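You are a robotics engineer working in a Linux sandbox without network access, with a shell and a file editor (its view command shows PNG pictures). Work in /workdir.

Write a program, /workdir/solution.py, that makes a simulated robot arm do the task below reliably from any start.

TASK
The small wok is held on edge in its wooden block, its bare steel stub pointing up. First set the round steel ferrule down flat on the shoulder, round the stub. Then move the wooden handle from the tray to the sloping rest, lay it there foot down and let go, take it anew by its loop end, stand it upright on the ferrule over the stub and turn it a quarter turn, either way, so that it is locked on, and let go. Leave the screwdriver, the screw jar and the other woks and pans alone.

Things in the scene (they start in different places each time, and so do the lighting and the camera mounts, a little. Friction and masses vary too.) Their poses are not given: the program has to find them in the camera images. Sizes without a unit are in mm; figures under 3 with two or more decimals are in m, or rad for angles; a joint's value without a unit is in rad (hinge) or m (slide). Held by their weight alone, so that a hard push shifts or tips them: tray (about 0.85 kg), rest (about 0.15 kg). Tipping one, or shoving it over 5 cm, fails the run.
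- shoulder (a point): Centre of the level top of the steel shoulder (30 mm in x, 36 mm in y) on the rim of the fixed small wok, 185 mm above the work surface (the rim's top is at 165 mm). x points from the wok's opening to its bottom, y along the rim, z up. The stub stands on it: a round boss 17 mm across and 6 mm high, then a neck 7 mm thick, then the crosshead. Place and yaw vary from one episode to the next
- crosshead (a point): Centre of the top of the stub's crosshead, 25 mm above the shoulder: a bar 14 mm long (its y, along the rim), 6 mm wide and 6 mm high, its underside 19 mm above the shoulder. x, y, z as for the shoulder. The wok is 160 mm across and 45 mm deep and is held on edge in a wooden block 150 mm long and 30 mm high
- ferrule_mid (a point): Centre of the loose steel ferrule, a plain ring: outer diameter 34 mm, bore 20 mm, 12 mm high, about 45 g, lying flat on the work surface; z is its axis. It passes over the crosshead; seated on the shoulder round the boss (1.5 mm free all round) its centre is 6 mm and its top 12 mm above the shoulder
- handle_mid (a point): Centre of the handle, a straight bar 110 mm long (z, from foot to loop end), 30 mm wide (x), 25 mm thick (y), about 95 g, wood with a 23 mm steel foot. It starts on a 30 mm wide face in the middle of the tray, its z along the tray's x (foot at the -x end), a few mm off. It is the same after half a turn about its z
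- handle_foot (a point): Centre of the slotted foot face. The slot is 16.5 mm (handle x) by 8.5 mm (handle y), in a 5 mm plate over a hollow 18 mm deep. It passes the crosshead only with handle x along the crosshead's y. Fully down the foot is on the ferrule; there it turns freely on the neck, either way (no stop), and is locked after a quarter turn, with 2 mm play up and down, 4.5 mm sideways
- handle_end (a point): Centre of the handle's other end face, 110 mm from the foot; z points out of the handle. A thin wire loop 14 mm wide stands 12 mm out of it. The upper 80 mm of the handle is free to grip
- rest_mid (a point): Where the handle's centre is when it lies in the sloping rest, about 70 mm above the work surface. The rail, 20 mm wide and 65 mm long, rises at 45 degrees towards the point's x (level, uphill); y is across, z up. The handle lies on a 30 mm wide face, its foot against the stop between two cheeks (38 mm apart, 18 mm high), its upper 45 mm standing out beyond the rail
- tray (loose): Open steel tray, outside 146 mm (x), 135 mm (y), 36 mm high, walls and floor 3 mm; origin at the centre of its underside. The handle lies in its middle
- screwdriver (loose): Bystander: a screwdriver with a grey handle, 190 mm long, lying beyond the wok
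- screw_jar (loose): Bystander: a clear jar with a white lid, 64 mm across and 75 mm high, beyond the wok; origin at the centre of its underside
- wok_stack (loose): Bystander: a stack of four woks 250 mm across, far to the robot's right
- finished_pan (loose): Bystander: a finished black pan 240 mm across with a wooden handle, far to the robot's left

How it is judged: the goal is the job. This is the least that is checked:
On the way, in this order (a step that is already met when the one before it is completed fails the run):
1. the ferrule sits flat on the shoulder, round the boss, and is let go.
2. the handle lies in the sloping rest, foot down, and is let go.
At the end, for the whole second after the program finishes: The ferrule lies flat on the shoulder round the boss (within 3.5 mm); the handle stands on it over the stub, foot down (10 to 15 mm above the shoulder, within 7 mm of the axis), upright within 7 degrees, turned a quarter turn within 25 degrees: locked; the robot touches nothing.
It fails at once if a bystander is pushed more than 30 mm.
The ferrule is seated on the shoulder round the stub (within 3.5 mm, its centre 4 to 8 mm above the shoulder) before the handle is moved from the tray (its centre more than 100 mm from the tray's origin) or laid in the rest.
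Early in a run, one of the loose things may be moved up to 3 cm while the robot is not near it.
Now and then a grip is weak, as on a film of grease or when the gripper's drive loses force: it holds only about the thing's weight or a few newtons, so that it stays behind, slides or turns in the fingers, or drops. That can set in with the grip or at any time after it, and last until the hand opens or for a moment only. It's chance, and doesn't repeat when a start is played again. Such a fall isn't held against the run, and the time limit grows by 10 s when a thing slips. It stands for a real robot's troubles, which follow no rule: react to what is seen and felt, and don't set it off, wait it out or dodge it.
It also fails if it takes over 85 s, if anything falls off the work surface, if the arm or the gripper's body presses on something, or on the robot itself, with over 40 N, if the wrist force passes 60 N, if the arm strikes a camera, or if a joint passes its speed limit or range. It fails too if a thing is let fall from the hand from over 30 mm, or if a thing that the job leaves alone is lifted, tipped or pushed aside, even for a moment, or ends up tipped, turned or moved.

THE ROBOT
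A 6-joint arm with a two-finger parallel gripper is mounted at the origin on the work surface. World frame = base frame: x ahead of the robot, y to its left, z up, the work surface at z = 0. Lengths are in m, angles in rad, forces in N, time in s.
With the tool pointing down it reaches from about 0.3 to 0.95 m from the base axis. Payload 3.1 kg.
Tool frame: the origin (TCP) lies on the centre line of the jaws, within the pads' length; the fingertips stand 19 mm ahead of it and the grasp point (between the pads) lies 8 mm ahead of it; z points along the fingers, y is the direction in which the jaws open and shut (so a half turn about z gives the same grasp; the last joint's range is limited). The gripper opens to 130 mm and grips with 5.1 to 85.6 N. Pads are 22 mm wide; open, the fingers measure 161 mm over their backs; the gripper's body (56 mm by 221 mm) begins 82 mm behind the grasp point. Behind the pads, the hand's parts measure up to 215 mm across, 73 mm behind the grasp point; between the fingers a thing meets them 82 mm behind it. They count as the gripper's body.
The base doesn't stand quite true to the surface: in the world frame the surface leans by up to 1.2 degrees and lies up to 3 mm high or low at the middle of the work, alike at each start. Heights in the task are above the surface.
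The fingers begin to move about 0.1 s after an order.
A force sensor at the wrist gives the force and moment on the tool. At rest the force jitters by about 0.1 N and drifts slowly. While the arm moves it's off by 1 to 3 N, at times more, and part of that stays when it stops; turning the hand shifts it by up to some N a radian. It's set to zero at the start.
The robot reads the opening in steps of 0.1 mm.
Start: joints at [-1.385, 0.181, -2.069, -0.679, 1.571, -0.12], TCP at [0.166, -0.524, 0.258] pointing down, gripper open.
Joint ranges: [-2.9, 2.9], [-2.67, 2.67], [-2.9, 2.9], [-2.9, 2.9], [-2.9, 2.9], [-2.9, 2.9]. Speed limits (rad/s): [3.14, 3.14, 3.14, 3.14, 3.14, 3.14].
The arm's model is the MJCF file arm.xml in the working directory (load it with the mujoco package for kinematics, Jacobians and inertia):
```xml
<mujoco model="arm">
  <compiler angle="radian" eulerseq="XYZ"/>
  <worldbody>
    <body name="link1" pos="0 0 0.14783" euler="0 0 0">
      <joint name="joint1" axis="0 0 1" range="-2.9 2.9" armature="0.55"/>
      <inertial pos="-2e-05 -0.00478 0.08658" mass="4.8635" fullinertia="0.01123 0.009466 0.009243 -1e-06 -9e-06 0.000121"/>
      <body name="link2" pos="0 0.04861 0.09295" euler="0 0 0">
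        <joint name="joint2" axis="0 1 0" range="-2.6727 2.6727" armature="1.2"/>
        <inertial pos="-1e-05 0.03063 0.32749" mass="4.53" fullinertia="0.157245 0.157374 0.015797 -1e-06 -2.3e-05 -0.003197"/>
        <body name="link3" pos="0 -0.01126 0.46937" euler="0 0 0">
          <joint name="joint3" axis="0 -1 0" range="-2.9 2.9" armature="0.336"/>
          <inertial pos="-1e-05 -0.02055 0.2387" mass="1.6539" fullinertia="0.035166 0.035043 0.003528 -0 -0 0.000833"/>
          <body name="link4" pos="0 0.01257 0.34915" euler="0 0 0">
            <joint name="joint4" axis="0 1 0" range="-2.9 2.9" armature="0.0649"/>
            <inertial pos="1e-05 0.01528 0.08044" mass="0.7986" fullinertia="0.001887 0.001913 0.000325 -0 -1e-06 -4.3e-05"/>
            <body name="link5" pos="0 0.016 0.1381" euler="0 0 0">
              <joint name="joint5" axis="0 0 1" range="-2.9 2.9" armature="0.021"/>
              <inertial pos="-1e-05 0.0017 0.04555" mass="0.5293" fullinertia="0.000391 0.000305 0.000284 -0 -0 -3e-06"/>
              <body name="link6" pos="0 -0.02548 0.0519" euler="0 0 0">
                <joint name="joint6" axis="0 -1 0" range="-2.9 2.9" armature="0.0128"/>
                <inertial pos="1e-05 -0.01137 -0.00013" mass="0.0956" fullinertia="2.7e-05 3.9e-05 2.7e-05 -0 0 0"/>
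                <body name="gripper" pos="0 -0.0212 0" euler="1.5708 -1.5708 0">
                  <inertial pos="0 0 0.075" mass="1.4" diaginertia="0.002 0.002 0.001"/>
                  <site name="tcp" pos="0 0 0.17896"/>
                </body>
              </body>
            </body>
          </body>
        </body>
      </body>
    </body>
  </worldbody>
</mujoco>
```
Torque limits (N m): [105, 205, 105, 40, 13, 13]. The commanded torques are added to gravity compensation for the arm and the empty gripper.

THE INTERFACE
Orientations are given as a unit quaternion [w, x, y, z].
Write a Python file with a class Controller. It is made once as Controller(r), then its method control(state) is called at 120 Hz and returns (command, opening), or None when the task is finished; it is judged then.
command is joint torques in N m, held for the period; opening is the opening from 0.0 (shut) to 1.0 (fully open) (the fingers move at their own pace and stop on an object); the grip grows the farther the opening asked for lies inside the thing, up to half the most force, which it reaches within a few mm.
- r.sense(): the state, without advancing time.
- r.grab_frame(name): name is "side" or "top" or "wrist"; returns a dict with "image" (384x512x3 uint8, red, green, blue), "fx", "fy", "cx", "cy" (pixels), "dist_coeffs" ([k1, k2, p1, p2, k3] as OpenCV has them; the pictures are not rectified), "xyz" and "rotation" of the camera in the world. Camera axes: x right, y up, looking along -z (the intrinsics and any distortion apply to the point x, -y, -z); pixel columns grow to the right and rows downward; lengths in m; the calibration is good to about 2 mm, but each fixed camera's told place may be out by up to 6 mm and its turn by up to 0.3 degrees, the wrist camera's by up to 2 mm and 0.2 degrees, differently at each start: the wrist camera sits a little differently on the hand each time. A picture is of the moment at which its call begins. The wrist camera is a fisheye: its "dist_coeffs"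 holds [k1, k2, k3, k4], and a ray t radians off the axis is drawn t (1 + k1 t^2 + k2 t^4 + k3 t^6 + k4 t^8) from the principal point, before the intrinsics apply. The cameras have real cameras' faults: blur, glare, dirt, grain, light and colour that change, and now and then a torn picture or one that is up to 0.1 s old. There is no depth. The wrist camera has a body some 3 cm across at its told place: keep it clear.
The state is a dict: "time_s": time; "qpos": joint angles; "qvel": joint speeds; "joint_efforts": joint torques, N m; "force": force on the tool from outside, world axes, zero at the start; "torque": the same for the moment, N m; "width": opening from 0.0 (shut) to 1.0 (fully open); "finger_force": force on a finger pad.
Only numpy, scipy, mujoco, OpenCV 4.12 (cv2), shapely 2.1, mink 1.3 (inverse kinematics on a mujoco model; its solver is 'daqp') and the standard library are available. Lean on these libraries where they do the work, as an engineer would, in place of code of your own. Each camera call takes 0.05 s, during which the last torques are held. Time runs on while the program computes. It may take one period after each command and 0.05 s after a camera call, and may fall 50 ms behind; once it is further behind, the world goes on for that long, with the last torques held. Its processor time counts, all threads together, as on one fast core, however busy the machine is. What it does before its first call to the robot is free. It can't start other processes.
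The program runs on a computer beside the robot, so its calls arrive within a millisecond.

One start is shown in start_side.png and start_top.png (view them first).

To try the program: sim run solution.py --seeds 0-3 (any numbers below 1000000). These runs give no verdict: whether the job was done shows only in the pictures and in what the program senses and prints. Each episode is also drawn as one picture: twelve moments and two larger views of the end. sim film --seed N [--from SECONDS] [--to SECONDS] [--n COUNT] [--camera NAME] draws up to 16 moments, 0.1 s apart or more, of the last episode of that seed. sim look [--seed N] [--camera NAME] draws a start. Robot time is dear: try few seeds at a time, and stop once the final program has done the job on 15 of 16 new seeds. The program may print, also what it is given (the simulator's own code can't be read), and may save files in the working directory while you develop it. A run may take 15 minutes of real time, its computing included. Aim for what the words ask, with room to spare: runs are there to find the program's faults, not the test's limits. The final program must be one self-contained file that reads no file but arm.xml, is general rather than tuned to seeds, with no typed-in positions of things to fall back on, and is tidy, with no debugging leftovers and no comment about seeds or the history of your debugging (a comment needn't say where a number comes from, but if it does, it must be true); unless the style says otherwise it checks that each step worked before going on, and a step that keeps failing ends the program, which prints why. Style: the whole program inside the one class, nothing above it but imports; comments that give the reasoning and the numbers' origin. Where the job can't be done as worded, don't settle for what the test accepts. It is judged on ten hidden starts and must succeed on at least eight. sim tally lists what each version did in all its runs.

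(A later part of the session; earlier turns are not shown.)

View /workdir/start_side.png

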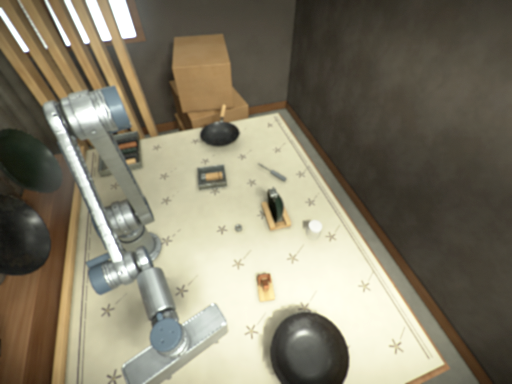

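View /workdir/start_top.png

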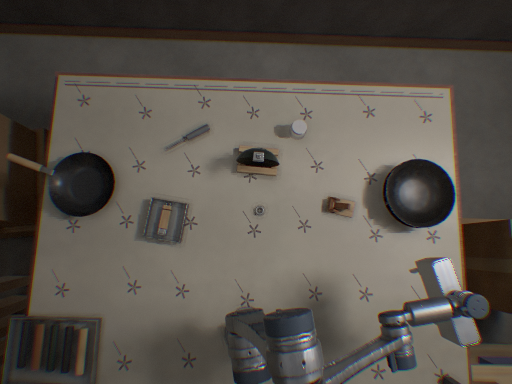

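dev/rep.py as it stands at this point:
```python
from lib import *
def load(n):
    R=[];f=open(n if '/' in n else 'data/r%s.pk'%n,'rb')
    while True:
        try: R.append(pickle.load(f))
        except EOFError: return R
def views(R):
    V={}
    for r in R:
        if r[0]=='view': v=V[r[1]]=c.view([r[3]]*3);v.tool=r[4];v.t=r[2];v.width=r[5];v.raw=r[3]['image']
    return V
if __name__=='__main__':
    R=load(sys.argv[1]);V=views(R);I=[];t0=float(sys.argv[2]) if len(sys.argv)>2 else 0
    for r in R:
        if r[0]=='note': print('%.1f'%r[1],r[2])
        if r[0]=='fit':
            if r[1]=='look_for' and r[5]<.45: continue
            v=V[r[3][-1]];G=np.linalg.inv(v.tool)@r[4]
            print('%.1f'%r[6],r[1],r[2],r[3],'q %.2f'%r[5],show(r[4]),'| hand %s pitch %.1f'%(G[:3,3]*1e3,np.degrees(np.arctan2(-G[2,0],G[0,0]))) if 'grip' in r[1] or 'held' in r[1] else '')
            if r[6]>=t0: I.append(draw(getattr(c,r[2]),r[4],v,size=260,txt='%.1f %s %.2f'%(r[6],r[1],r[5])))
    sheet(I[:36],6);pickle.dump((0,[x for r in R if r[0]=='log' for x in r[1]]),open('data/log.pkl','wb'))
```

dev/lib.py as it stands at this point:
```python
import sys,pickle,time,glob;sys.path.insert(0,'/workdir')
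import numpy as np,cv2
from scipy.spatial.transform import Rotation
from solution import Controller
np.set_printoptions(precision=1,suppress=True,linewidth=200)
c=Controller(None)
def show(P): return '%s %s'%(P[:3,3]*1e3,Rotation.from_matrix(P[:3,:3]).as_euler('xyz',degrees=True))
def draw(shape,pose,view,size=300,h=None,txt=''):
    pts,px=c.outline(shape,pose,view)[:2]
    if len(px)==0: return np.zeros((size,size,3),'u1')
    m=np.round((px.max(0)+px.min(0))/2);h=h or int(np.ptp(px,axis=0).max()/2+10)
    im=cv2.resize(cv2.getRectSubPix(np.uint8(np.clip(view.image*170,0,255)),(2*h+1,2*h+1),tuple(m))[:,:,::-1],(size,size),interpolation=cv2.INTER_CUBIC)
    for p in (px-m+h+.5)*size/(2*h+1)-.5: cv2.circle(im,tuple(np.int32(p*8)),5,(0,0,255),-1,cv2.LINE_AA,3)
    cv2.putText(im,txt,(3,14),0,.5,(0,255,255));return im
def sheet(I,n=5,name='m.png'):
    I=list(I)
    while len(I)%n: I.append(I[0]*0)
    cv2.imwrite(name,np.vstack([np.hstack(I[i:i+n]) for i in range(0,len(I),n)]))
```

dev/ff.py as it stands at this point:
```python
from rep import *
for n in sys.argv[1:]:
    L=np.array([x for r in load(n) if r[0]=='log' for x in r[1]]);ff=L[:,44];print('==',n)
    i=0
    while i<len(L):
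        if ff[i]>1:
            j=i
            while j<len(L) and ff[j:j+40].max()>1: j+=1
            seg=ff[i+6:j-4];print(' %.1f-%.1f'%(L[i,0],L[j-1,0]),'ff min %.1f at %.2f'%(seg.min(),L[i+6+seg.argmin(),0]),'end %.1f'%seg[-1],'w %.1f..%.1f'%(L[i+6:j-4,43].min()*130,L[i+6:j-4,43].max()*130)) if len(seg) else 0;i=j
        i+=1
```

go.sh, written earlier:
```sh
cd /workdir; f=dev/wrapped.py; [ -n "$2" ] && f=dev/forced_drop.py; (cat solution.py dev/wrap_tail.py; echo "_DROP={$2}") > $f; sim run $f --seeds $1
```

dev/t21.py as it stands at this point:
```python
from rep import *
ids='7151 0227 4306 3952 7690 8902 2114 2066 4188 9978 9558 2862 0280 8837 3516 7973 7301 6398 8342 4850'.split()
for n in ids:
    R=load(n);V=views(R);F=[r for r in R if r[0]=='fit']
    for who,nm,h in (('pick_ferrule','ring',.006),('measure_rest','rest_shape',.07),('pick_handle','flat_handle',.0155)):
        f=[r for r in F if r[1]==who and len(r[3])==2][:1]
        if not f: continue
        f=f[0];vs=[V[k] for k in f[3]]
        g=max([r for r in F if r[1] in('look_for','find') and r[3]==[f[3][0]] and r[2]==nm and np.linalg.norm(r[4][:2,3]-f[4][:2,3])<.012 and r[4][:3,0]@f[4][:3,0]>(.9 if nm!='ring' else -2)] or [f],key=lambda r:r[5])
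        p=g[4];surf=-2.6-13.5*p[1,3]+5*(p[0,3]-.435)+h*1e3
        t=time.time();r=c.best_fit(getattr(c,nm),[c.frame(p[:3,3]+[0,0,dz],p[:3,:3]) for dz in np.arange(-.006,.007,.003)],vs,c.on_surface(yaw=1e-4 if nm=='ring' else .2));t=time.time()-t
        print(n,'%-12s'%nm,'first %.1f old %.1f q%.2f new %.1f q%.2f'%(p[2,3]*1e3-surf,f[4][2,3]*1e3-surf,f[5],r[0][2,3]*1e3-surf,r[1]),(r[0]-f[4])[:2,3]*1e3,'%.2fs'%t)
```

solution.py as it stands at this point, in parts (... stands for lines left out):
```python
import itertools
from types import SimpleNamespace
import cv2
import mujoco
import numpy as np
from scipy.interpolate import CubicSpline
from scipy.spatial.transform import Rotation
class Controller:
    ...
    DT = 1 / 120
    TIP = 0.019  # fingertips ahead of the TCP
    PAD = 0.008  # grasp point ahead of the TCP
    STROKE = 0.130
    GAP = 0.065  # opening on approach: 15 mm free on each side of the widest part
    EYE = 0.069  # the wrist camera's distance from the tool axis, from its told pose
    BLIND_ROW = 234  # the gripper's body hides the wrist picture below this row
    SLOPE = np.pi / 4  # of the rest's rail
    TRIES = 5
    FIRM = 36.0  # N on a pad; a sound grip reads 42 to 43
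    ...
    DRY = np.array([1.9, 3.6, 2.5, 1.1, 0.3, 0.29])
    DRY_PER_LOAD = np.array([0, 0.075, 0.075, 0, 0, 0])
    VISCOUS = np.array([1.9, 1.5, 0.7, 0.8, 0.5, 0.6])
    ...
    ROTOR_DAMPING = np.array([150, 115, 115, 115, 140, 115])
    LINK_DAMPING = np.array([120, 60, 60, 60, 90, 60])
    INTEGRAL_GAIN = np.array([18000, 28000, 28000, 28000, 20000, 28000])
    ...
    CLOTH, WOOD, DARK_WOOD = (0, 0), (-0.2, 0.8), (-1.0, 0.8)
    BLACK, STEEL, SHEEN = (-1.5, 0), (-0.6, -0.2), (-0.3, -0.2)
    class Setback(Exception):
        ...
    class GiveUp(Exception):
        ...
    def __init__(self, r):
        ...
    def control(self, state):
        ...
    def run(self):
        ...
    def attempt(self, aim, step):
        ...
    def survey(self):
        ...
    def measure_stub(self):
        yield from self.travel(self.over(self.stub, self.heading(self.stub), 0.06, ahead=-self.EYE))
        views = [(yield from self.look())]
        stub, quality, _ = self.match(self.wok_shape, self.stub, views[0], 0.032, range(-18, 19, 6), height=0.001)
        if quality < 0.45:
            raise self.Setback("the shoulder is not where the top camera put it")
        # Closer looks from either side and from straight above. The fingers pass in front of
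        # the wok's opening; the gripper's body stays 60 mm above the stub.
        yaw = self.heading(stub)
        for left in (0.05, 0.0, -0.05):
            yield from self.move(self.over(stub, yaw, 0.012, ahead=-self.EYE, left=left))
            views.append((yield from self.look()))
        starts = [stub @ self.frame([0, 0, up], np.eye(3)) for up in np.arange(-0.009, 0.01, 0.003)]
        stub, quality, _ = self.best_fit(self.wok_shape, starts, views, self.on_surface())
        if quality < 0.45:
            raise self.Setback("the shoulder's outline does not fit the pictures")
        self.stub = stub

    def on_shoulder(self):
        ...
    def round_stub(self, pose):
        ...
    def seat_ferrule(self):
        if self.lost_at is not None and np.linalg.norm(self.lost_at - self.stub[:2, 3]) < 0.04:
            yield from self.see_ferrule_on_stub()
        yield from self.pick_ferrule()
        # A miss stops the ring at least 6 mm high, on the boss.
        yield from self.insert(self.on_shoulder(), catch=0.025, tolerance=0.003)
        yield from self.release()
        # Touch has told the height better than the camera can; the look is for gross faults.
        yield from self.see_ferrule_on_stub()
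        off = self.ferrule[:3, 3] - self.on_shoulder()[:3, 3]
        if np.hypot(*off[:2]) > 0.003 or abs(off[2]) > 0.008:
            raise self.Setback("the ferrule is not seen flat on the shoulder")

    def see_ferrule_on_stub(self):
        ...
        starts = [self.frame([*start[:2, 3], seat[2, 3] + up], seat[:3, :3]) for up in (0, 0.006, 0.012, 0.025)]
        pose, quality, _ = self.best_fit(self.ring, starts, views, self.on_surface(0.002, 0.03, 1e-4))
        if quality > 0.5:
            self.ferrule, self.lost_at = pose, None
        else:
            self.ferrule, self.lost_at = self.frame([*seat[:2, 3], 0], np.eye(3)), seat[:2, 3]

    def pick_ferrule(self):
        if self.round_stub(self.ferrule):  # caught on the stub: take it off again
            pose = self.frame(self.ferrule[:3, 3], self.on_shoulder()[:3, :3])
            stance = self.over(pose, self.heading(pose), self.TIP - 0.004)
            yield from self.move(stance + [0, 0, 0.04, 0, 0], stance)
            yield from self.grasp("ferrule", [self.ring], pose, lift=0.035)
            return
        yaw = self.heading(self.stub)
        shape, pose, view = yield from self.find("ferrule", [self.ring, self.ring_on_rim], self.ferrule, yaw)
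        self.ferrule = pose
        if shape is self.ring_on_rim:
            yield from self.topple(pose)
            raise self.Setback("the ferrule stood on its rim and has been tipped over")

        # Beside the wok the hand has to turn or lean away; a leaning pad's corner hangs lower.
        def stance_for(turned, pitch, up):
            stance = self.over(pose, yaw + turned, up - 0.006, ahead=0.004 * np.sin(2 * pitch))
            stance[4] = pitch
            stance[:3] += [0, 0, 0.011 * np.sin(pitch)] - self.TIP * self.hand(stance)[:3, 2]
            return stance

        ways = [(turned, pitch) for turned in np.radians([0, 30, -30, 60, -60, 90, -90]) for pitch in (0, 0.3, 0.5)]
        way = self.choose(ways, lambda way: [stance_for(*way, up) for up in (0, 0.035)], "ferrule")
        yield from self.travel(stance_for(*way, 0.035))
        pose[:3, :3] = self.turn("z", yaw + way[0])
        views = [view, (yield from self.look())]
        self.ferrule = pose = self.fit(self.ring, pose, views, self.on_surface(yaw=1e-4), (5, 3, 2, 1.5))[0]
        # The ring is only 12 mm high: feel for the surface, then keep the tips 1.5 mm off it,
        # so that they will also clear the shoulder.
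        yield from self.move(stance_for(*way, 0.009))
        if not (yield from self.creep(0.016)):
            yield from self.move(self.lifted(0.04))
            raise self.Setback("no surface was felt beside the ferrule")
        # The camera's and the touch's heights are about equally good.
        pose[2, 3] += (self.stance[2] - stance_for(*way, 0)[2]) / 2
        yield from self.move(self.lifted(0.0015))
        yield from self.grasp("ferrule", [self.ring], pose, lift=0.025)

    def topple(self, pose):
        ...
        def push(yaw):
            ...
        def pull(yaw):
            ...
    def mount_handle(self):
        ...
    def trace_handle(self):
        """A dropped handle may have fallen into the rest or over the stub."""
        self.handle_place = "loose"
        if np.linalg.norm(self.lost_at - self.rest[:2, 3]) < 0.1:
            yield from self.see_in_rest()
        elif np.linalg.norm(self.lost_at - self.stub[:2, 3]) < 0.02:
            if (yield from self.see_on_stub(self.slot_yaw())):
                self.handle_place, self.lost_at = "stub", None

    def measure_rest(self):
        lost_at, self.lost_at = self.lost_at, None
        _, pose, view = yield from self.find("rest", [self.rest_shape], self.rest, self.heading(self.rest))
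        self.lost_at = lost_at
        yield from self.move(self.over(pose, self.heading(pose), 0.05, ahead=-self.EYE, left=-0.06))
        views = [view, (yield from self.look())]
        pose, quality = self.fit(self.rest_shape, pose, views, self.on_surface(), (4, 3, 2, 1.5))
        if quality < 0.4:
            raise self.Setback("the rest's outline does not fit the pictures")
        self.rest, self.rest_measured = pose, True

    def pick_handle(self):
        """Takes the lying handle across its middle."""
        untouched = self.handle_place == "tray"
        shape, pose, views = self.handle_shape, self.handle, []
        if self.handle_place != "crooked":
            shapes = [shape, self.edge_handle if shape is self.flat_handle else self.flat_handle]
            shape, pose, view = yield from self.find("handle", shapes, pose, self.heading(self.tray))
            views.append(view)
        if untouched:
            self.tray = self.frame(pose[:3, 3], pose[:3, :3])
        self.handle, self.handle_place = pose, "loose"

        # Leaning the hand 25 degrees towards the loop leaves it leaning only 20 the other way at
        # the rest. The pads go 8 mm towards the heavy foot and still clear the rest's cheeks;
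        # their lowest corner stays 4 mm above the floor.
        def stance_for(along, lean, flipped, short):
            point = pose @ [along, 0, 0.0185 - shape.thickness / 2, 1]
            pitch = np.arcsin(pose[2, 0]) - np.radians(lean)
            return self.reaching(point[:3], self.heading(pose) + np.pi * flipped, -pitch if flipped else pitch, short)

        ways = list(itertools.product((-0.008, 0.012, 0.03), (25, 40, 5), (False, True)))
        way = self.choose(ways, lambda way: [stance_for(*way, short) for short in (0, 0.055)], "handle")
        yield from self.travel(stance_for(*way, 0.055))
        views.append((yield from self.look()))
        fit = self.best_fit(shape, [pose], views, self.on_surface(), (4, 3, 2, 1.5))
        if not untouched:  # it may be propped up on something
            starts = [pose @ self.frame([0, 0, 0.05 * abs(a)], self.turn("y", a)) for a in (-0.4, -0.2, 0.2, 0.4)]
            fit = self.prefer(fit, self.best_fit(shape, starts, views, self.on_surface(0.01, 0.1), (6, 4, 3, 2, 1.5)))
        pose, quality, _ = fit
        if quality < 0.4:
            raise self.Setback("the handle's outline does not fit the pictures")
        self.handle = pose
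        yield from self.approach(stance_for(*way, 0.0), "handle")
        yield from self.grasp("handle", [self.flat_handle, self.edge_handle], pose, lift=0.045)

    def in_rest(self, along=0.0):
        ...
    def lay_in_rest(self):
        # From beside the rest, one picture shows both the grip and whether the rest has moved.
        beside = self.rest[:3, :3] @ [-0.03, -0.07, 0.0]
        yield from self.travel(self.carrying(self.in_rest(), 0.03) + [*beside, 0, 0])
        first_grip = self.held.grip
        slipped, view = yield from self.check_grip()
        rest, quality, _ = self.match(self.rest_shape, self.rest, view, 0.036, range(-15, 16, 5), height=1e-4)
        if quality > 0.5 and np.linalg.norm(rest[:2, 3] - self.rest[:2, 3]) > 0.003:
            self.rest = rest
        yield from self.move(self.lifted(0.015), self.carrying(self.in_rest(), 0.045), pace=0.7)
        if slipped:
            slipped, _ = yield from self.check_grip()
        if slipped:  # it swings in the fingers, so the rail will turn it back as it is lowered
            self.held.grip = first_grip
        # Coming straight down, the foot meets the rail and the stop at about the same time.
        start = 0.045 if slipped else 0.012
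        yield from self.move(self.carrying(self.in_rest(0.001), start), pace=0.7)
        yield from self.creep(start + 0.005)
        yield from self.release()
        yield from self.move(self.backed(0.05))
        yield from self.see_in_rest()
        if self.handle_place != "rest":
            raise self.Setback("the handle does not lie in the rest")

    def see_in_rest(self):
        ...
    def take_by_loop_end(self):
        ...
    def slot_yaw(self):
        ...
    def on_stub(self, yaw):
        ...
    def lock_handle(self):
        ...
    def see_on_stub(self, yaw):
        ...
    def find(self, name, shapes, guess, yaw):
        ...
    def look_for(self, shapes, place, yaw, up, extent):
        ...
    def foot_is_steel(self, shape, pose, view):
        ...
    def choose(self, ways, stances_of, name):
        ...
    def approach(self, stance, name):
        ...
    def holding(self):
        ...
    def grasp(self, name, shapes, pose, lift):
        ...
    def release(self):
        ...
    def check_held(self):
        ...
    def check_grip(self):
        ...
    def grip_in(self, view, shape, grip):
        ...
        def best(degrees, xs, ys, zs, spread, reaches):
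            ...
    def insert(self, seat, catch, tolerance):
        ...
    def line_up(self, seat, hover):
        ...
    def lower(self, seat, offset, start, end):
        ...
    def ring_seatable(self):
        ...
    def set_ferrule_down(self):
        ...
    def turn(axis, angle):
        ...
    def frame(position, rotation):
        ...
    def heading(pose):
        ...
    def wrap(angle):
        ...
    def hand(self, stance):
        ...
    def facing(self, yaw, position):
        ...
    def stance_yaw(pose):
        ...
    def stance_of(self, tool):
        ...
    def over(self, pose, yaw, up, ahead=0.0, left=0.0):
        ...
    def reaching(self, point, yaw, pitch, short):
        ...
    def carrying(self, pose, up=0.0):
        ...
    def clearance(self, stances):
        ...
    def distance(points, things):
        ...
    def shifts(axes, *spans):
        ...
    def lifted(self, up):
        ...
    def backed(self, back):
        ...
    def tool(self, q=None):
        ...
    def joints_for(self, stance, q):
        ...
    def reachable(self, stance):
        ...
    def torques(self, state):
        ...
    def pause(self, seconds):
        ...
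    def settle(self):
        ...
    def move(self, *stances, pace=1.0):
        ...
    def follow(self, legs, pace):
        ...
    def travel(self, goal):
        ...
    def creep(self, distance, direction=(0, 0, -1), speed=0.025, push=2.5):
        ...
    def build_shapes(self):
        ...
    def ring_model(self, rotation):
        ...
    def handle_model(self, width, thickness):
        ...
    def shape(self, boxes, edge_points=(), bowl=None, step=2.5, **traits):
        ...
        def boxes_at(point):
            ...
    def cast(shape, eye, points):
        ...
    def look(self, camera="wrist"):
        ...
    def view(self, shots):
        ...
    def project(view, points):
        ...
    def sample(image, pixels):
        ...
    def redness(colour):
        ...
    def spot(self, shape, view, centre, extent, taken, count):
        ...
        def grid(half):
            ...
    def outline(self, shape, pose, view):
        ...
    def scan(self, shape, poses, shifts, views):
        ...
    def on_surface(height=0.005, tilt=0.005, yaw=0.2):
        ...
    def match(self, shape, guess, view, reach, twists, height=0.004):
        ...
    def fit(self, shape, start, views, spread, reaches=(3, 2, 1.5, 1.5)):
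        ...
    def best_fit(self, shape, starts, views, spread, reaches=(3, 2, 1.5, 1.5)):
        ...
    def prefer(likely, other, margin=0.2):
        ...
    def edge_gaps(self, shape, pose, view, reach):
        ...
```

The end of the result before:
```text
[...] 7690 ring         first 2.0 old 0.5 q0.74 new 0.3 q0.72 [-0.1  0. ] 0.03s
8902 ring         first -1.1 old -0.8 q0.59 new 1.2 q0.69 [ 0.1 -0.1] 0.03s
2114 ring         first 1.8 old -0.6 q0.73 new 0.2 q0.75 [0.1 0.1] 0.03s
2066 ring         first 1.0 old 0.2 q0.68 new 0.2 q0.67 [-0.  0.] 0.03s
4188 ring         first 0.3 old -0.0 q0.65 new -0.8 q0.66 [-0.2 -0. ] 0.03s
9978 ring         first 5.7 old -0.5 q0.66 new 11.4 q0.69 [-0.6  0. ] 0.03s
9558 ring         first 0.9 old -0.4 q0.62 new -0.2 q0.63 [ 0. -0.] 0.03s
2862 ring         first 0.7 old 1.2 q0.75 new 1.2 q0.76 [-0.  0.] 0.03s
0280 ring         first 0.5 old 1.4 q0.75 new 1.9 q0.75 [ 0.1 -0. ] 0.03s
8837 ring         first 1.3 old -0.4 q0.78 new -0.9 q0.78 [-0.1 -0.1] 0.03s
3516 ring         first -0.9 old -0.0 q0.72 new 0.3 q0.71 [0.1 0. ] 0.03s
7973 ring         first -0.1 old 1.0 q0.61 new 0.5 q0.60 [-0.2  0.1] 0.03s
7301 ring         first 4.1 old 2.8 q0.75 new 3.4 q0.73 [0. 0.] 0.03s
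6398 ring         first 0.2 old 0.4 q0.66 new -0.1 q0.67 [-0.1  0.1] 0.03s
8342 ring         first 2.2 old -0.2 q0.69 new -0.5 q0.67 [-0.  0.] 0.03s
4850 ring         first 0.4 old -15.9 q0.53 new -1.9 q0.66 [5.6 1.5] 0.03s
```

```bash
cd /workdir && cat > /tmp/e.py <<'E'
exec(open('dev/ed.py').read())
between("        self.ferrule = pose = self.fit(self.ring, pose, views, self.on_surface(yaw=1e-4)","        yield from self.move(self.lifted(0.0015))",
'''        # The ring's wall is about 6 pixels wide and may glare, so a fit can take one of its edges
        # for the other and come out some 10 mm too high or low. The surface is within 6 mm of z = 0.
        starts = [self.frame([*pose[:2, 3], z], pose[:3, :3]) for z in (0.002, 0.005, 0.008)]
        pose, quality, _ = self.best_fit(self.ring, starts, views, self.on_surface(0.003, yaw=1e-4))
        if quality < 0.45:
            raise self.Setback("the ferrule's outline does not fit the pictures")
        pose[2, 3] = np.clip(pose[2, 3], 0.0, 0.012)
        self.ferrule = pose
        # The ring is only 12 mm high: feel for the surface, then keep the tips 1.5 mm off it,
        # so that they will also clear the shoulder.
        yield from self.move(stance_for(*way, 0.01))
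        if not (yield from self.creep(0.024)):
            yield from self.move(self.lifted(0.04))
            raise self.Setback("no surface was felt beside the ferrule")
        # The camera's and the touch's heights are equally good, unless they differ by over 2 mm.
        felt = self.stance[2] - stance_for(*way, 0)[2]
        pose[2, 3] += felt - np.clip(felt, -0.002, 0.002) / 2
''')
rep('''        if quality < 0.4:
            raise self.Setback("the handle's outline''','''        if quality < 0.48:
            raise self.Setback("the handle's outline''')
rep('''        if quality < 0.45:
            self.handle_place, self.lost_at, self.rest_measured''','''        # Some outline fits even on the empty rest, but not as much, nor in the handle's colours.
        if quality < (0.42 if self.foot_is_steel(shape, pose, views[0]) else 0.53):
            self.handle_place, self.lost_at, self.rest_measured''')
save()
E
python /tmp/e.py
cat > dev/t22.py <<'E'
from rep import *
ids='7151 0227 4306 3952 7690 8902 2114 2066 4188 9978 9558 2862 0280 8837 3516 7973 7301 6398 8342 4850'.split()
for n in ids:
    R=load(n);V=views(R);F=[r for r in R if r[0]=='fit']
    f=[r for r in F if r[1]=='pick_ferrule'][0];vs=[V[k] for k in f[3]]
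    g=max([r for r in F if r[1] in('look_for','find') and r[3]==[f[3][0]]],key=lambda r:r[5]);p=g[4];surf=-2.6-13.5*p[1,3]+5*(p[0,3]-.435)+6
    r=c.best_fit(c.ring,[c.frame([*p[:2,3],z],p[:3,:3]) for z in (.002,.005,.008)],vs,c.on_surface(.003,yaw=1e-4))
    print(n,'ring dz %.1f q%.2f'%(r[0][2,3]*1e3-surf,r[1]),(r[0]-f[4])[:2,3]*1e3,end=' | ')
    for f in F:
        if f[1]=='see_in_rest' and len(f[3])==2: print('%.2f%s'%(f[5],'YN'[not c.foot_is_steel(getattr(c,f[2]),f[4],V[f[3][0]])]),end=' ')
    print()
E
python dev/t22.py
```

```text
7151 ring dz -0.9 q0.65 [0.  0.1] | 
0227 ring dz 1.7 q0.72 [ 0.2 -0.1] | 0.59Y 0.59Y 
4306 ring dz 0.4 q0.75 [ 0.4 -0.2] | 
3952 ring dz -2.7 q0.72 [ 0.3 -0. ] | 
7690 ring dz 0.3 q0.73 [-0.1  0. ] | 0.63Y 0.64Y 
8902 ring dz 0.7 q0.67 [-0.1 -0.1] | 
2114 ring dz 0.8 q0.74 [ 0.2 -0.1] | 0.62Y 0.74Y 
2066 ring dz 0.0 q0.67 [-0.  0.] | 0.61N 0.72Y 0.72Y 0.78Y 
4188 ring dz -0.3 q0.66 [-0.1 -0. ] | 0.67Y 0.66Y 
9978 ring dz -0.3 q0.66 [0.1 0. ] | 0.70Y 0.73Y 
9558 ring dz 0.0 q0.64 [ 0. -0.] | 0.67Y 0.66Y 
2862 ring dz 1.0 q0.76 [-0.1  0. ] | 0.74Y 0.67N 
0280 ring dz 1.9 q0.75 [ 0.1 -0. ] | 0.68Y 0.74Y 0.74Y 0.73Y 
8837 ring dz -0.7 q0.79 [-0.1 -0. ] | 0.78Y 0.78Y 
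3516 ring dz 0.7 q0.72 [0.1 0. ] | 0.78Y 0.77Y 
7973 ring dz 0.2 q0.61 [-0.2  0.1] | 0.76Y 0.76Y 0.58Y 0.66Y 
7301 ring dz 3.1 q0.73 [-0.  0.] | 0.69Y 0.70Y 
6398 ring dz 0.1 q0.67 [-0.   0.1] | 0.66Y 0.66Y 
8342 ring dz -0.8 q0.68 [-0.1  0. ] | 0.79Y 0.74Y 0.36N 0.46N 0.75Y 0.75Y 
4850 ring dz -0.6 q0.66 [5.9 1.4] |
```

```bash
cd /workdir && cp solution.py dev/before_tidy.py && cat > dev/t23.py <<'E'
from rep import *
import mink,mujoco
R=load('4850');V=views(R);v=V[5]
P=np.random.rand(400,100,3)*[.2,.2,.02]+[.35,-.2,0]
def new(view,points):
    rays=(points-view.pose[:3,3])@view.pose[:3,:3]
    flat=cv2.fisheye.distortPoints((rays[...,:2]/rays[...,2:]).reshape(1,-1,2),np.eye(3),view.k)
    return flat.reshape(*rays.shape[:-1],2)*view.focal+view.centre
for PP in (P,P[0]):
  for f in (c.project,new):
    t=time.time()
    for _ in range(20): o=f(v,PP)
    print((time.time()-t)/20*1e3,'ms')
print(abs(c.project(v,P)-new(v,P)).max())
cfg=mink.Configuration(c.model);task=mink.FrameTask('tcp','site',1.0,1.0)
def jf(st,q):
    cfg.update(q);task.set_target(mink.SE3.from_matrix(c.hand(st)))
    for i in range(40):
        if abs(task.compute_error(cfg)).max()<1e-6: return cfg.q
        step=mink.solve_ik(cfg,[task],1.0,'daqp',1e-6,limits=[])
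        cfg.integrate_inplace(step/max(1,abs(step).max()/.3),1.0)
q0=np.array([-1.385,0.181,-2.069,-0.679,1.571,-0.12]);s0=c.stance_of(c.tool(q0))
for d in (1e-4,.03,.2):
  for f in (c.joints_for,jf):
    t=time.time()
    for _ in range(50): o=f(s0+d*np.array([1,1,-.3,3,2]),q0)
    print(d,(time.time()-t)/50*1e3,'ms',np.round(o,4).tolist())
E
python dev/t23.py; awk 'length>120{print FILENAME":"FNR": "length}' solution.py; python -m pyflakes solution.py 2>&1 | head
```

```text
1.5761375427246094 ms
1.401066780090332 ms
0.025916099548339844 ms
0.012934207916259766 ms
1.9691981378855417e-10
0.0001 0.13185501098632812 ms [-1.3847, 0.1809, -2.0694, -0.6795, 1.5708, -0.12]
0.0001 0.09569168090820312 ms [-1.3847, 0.1809, -2.0694, -0.6795, 1.5708, -0.12]
0.03 0.23573875427246094 ms [-1.322, 0.1557, -2.1808, -0.825, 1.5795, -0.1467]
0.03 0.18069744110107422 ms [-1.322, 0.1557, -2.1808, -0.825, 1.5795, -0.1467]
0.2 0.4039573669433594 ms [-0.9041, 0.3688, -2.6265, -1.8142, 1.6631, -0.2209]
0.2 0.31653404235839844 ms [-0.9041, 0.3688, -2.6265, -1.8142, 1.6631, -0.2209]
solution.py:414: 121
solution.py:1076: 121
solution.py:1081: 122
```

```bash
cd /workdir && cat > dev/t24.py <<'E'
from lib import *
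import before_tidy as B
o=B.Controller(None);q0=np.array([-1.385,0.181,-2.069,-0.679,1.571,-0.12]);rng=np.random.default_rng(0)
for k in (c,o): k.q_ref=q0;k.stance=k.stance_of(k.tool(q0))
def chain(k,a,b,q,n):
    try:
        for s in np.linspace(a,b,n)[1:]: q=k.joints_for(s,q)
        return q
    except k.GiveUp: return None
mid=np.array([.45,0,.2,0,0]);qm=chain(o,o.stance,mid,q0,20);bad=none=0
for i in range(600):
    s=np.r_[rng.uniform([.28,-.45,0],[.8,.45,.35]),rng.uniform(-3,3),rng.uniform(-.9,.9)]
    a,b=chain(c,mid,s,qm,5),chain(o,mid,s,qm,5);none+=b is None
    if (a is None)!=(b is None) or (a is not None and abs(a-b).max()>1e-3): bad+=1;print(s,a,b)
print(bad,none)
E
python dev/t24.py | tail -8; bash dev/go.sh 20-23
```

```text
0 90
seed 20: ran (60.41 s, 3.23 s of it while the program computed)
  peaks (forces smoothed over 0.04 s; joint_speed as a share of its limit): {'wrist_N': 7.99, 'joint_speed': 0.67}
  printed:
    data/r4850.pk
    13.0 s, trying to seat the ferrule: the grip on the ferrule was weak, so it was put back
      lower -1.0
      lower 0.0
    Done at 58.9 s: the handle is locked on.
seed 21: ran (51.74 s, 3.13 s of it while the program computed)
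  peaks (forces smoothed over 0.04 s; joint_speed as a share of its limit): {'wrist_N': 6.58, 'joint_speed': 0.69}
  printed:
    data/r4302.pk
      lower 0.6
      lower 0.8
    Done at 50.2 s: the handle is locked on.
seed 22: ran (55.13 s, 3.07 s of it while the program computed)
  peaks (forces smoothed over 0.04 s; joint_speed as a share of its limit): {'wrist_N': 6.55, 'joint_speed': 0.67}
  printed:
    data/r6671.pk
      lower 0.1
      lower 1.6
    Done at 53.6 s: the handle is locked on.
seed 23: ran (68.38 s, 4.79 s of it while the program computed)
  peaks (forces smoothed over 0.04 s; joint_speed as a share of its limit): {'wrist_N': 6.11, 'joint_speed': 0.69}
  printed:
    data/r4075.pk
      lower 0.3
    27.5 s, trying to stand the handle on the stub: the handle slipped out of the hand
    48.8 s, trying to stand the handle on the stub: the grip on the handle was weak, so it was put back
      lower 2.3
    Done at 66.9 s: the handle is locked on.
seed 20 drawn, picture: /workdir/pics/film_31_20.png
seed 21 drawn, picture: /workdir/pics/film_31_21.png
seed 22 drawn, picture: /workdir/pics/film_31_22.png
seed 23 drawn, picture: /workdir/pics/film_31_23.png
4 run
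```

```bash
cd /workdir && python dev/rep.py 4075 20; python dev/ff.py 4075; sim tally | tail -2
```

View /workdir/pics/film_31_23.png

View /workdir/m.png

```text
3.6 measure_stub wok_shape [1] q 0.78 [620.5  45.2 184.4] [  0.   -0.1 -14. ] 
6.2 measure_stub wok_shape [1, 2, 3, 4] q 0.70 [620.7  45.  183.7] [  0.1  -0.2 -14. ] 
7.7 look_for ring [5] q 0.84 [440.7  35.3   3.6] [-0. -0. -0.] 
8.6 pick_ferrule ring [5, 6] q 0.80 [440.4  35.    3.7] [ -0.   0. -14.] 
10.1 creep pick_ferrule True went 10.6 at [440.7  35.   16.2]
11.2 check_grip ring [7] q 0.76 [439.6  33.4  28.4] [  0.    0.8 -14. ] | hand [-0.2  1.7 14.2] pitch -0.8
13.0 check_grip ring [8] q 0.80 [543.   64.4 232.5] [  0.   -0.1 -14. ] | hand [-0.4  1.6 14.2] pitch -0.7
16.2 creep lower True went 42.7 at [621.4  46.5 204.1]
16.2 lower [0. 0. 0.] short 0.3
18.7 see_ferrule_on_stub ring [10] q 0.80 [621.7  44.9 191.4] [  0.  -0. -14.] 
18.7 see_ferrule_on_stub ring [9, 10] q 0.74 [621.6  44.8 191.3] [ -0.7   0.8 -14. ] 
20.5 look_for rest_shape [11] q 0.78 [ 413.8 -307.3   74.8] [   0.1    0.  -124.3] 
21.5 measure_rest rest_shape [11, 12] q 0.75 [ 413.6 -307.3   74.7] [   0.2    0.  -124.2] 
23.6 look_for flat_handle [13] q 0.93 [440.2 314.7   8.7] [  0.   -0.  -16.9] 
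23.6 look_for flat_handle [13] q 0.72 [423.3 319.9   8.3] [  0.   -0.  162.6] 
23.6 look_for flat_handle [13] q 0.63 [448.7 311.9  10.3] [  0.   -0.  162.8] 
23.6 look_for flat_handle [13] q 0.93 [440.2 314.7   8.7] [  0.   -0.  -16.9] 
23.6 look_for flat_handle [13] q 0.93 [440.2 314.7   8.7] [  0.   -0.  -16.9] 
23.6 look_for flat_handle [13] q 0.72 [423.3 319.9   8.4] [  0.   -0.  162.6] 
24.7 pick_handle flat_handle [13, 14] q 0.81 [440.1 314.7   9.6] [ -0.   -0.2 -16.9] 
26.2 creep approach False went 11.1 at [435.5 316.1  22.5]
28.7 look_for flat_handle [15] q 0.93 [443.3 315.3   8.1] [ -0.   -0.  -19.3] 
28.7 look_for flat_handle [15] q 0.62 [429.8 320.1  12.5] [ -0.    0.  160.6] 
28.7 look_for flat_handle [15] q 0.70 [451.6 312.3  11. ] [ -0.   -0.  160.2] 
28.7 look_for flat_handle [15] q 0.93 [443.3 315.3   8.1] [ -0.   -0.  -19.3] 
28.7 look_for flat_handle [15] q 0.93 [443.3 315.3   8.1] [ -0.   -0.  -19.3] 
28.7 look_for flat_handle [15] q 0.61 [429.8 320.1  12.5] [ -0.    0.  160.6] 
28.7 look_for edge_handle [15] q 0.65 [442.9 315.1  10.3] [ -0.   -0.  -23.7] 
28.7 look_for edge_handle [15] q 0.51 [429.3 321.6  17.3] [ -0.    0.  159.4] 
28.7 look_for edge_handle [15] q 0.55 [451.7 313.7  13.5] [ -0.   -0.  157.7] 
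28.7 look_for edge_handle [15] q 0.65 [443.  315.6  10.4] [  0.    0.  -16.8] 
28.7 look_for edge_handle [15] q 0.72 [443.6 317.4  10. ] [  0.    0.  -18.8] 
28.7 look_for edge_handle [15] q 0.51 [428.3 319.3  18.3] [  0.    0.  162.5] 
29.9 look_for flat_handle [16] q 0.93 [442.9 316.    8.8] [  0.   -0.  -19.3] 
29.9 look_for flat_handle [16] q 0.56 [425.7 322.   12. ] [ -0.   -0.  160.9] 
29.9 look_for flat_handle [16] q 0.64 [451.5 313.    9.8] [  0.   -0.  160.7] 
29.9 look_for flat_handle [16] q 0.93 [442.9 316.    8.8] [  0.   -0.  -19.3] 
29.9 look_for flat_handle [16] q 0.93 [442.9 316.    8.8] [  0.   -0.  -19.3] 
29.9 look_for flat_handle [16] q 0.54 [425.7 322.   12. ] [ -0.  -0. 161.] 
29.9 look_for edge_handle [16] q 0.81 [443.7 318.3   7.2] [  0.   -0.  -18.8] 
29.9 look_for edge_handle [16] q 0.53 [426.1 323.9  11.9] [ -0.    0.  159.8] 
29.9 look_for edge_handle [16] q 0.47 [451.7 314.9  10.5] [ -0.  -0. 160.] 
29.9 look_for edge_handle [16] q 0.71 [442.7 315.6   7.8] [  0.   -0.  -22.8] 
29.9 look_for edge_handle [16] q 0.78 [442.1 313.6   7. ] [ -0.  -0. -20.] 
29.9 look_for edge_handle [16] q 0.50 [428.7 322.7  17.8] [ -0.   -0.  159.6] 
31.0 pick_handle flat_handle [16, 17] q 0.79 [442.8 316.    9.7] [  0.   -0.2 -19.3] 
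31.0 pick_handle flat_handle [16, 17] q 0.65 [441.2 316.7  17.7] [ -0.1  10.4 -19.5] 
32.7 creep approach False went 11.1 at [438.2 317.6  22.6]
33.7 check_grip flat_handle [18] q 0.69 [442.5 314.6  54.7] [  0.   -0.3 -19.1] | hand [10.1  1.5  9.5] pitch 25.2
37.0 check_grip flat_handle [19] q 0.69 [ 372.8 -242.7  104.6] [  -0.3  -45.  -123.8] | hand [9.8 1.6 9.5] pitch 25.2
37.0 lay_in_rest rest_shape [19] q 0.68 [ 413.6 -306.5   74.7] [   0.2   -0.1 -124.5] 
39.7 creep lay_in_rest True went 13.4 at [ 421.9 -299.    79.7]
41.9 see_in_rest flat_handle [20] q 0.66 [ 412.5 -308.3   74.1] [   0.9  -44.9 -125.4] 
41.9 see_in_rest flat_handle [20, 21] q 0.71 [ 412.9 -307.5   74.3] [   0.9  -43.5 -125.4] 
41.9 see_in_rest flat_handle [20, 21] q 0.71 [ 413.2 -307.2   73.2] [   0.3  -42.8 -125.3] 
45.2 creep approach False went 8.6 at [ 398.2 -328.2   98.3]
46.8 check_grip flat_handle [22] q 0.70 [ 414.9 -301.6   89.1] [   0.1  -45.8 -125.5] | hand [ 9.4  1.9 53.4] pitch 90.9
48.0 creep grasp True went 22.4 at [ 398.9 -327.8  111.1]
51.3 see_in_rest flat_handle [23] q 0.73 [ 411.4 -307.    75.8] [   1.2  -44.9 -125.7] 
51.3 see_in_rest flat_handle [23, 24] q 0.68 [ 411.6 -306.6   75.5] [   1.6  -43.8 -126.1] 
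51.3 see_in_rest flat_handle [23, 24] q 0.70 [ 412.  -306.2   72.9] [   1.9  -42.9 -126.1] 
54.5 creep approach False went 8.6 at [ 396.9 -326.8   99.6]
55.9 check_grip flat_handle [25] q 0.76 [ 410.1 -307.   109. ] [   0.6  -42.9 -126.9] | hand [ 1.4  0.9 34.9] pitch 87.9
58.9 check_grip flat_handle [26] q 0.62 [543.1  63.5 281.7] [ 84.  -89.3 -98. ] | hand [ 1.5  1.3 35. ] pitch 87.8
61.4 creep lower True went 28.7 at [618.4  46.9 287.9]
61.4 lower [0. 0. 0.] short 2.3
64.0 creep lock_handle True went 0.7 at [620.1  43.3 288. ]
66.9 see_on_stub flat_handle [27, 28] q 0.70 [621.6  46.7 251.4] [-47.  -89.5 119.9] 
== 4075
 9.8-10.1 ff min 0.0 at 9.87 end 2.6 w 64.9..64.9
 10.5-16.3 ff min 42.8 at 13.60 end 42.8 w 32.6..32.6
 26.4-26.8 ff min 6.1 at 26.75 end 6.1 w 29.7..29.9
 32.9-39.8 ff min 42.7 at 35.47 end 42.7 w 29.7..29.7
 45.5-48.1 ff min 2.5 at 45.80 end 42.8 w 29.6..29.9
 54.8-64.1 ff min 42.5 at 61.29 end 42.5 w 29.7..29.7
version 15, dev/wrapped.py: 4 runs, on seeds 20-23; peak wrist force 8 N, highest fall 0 mm, largest shift of a thing to be left alone 0 mm
The program as it stands hasn't run.
```

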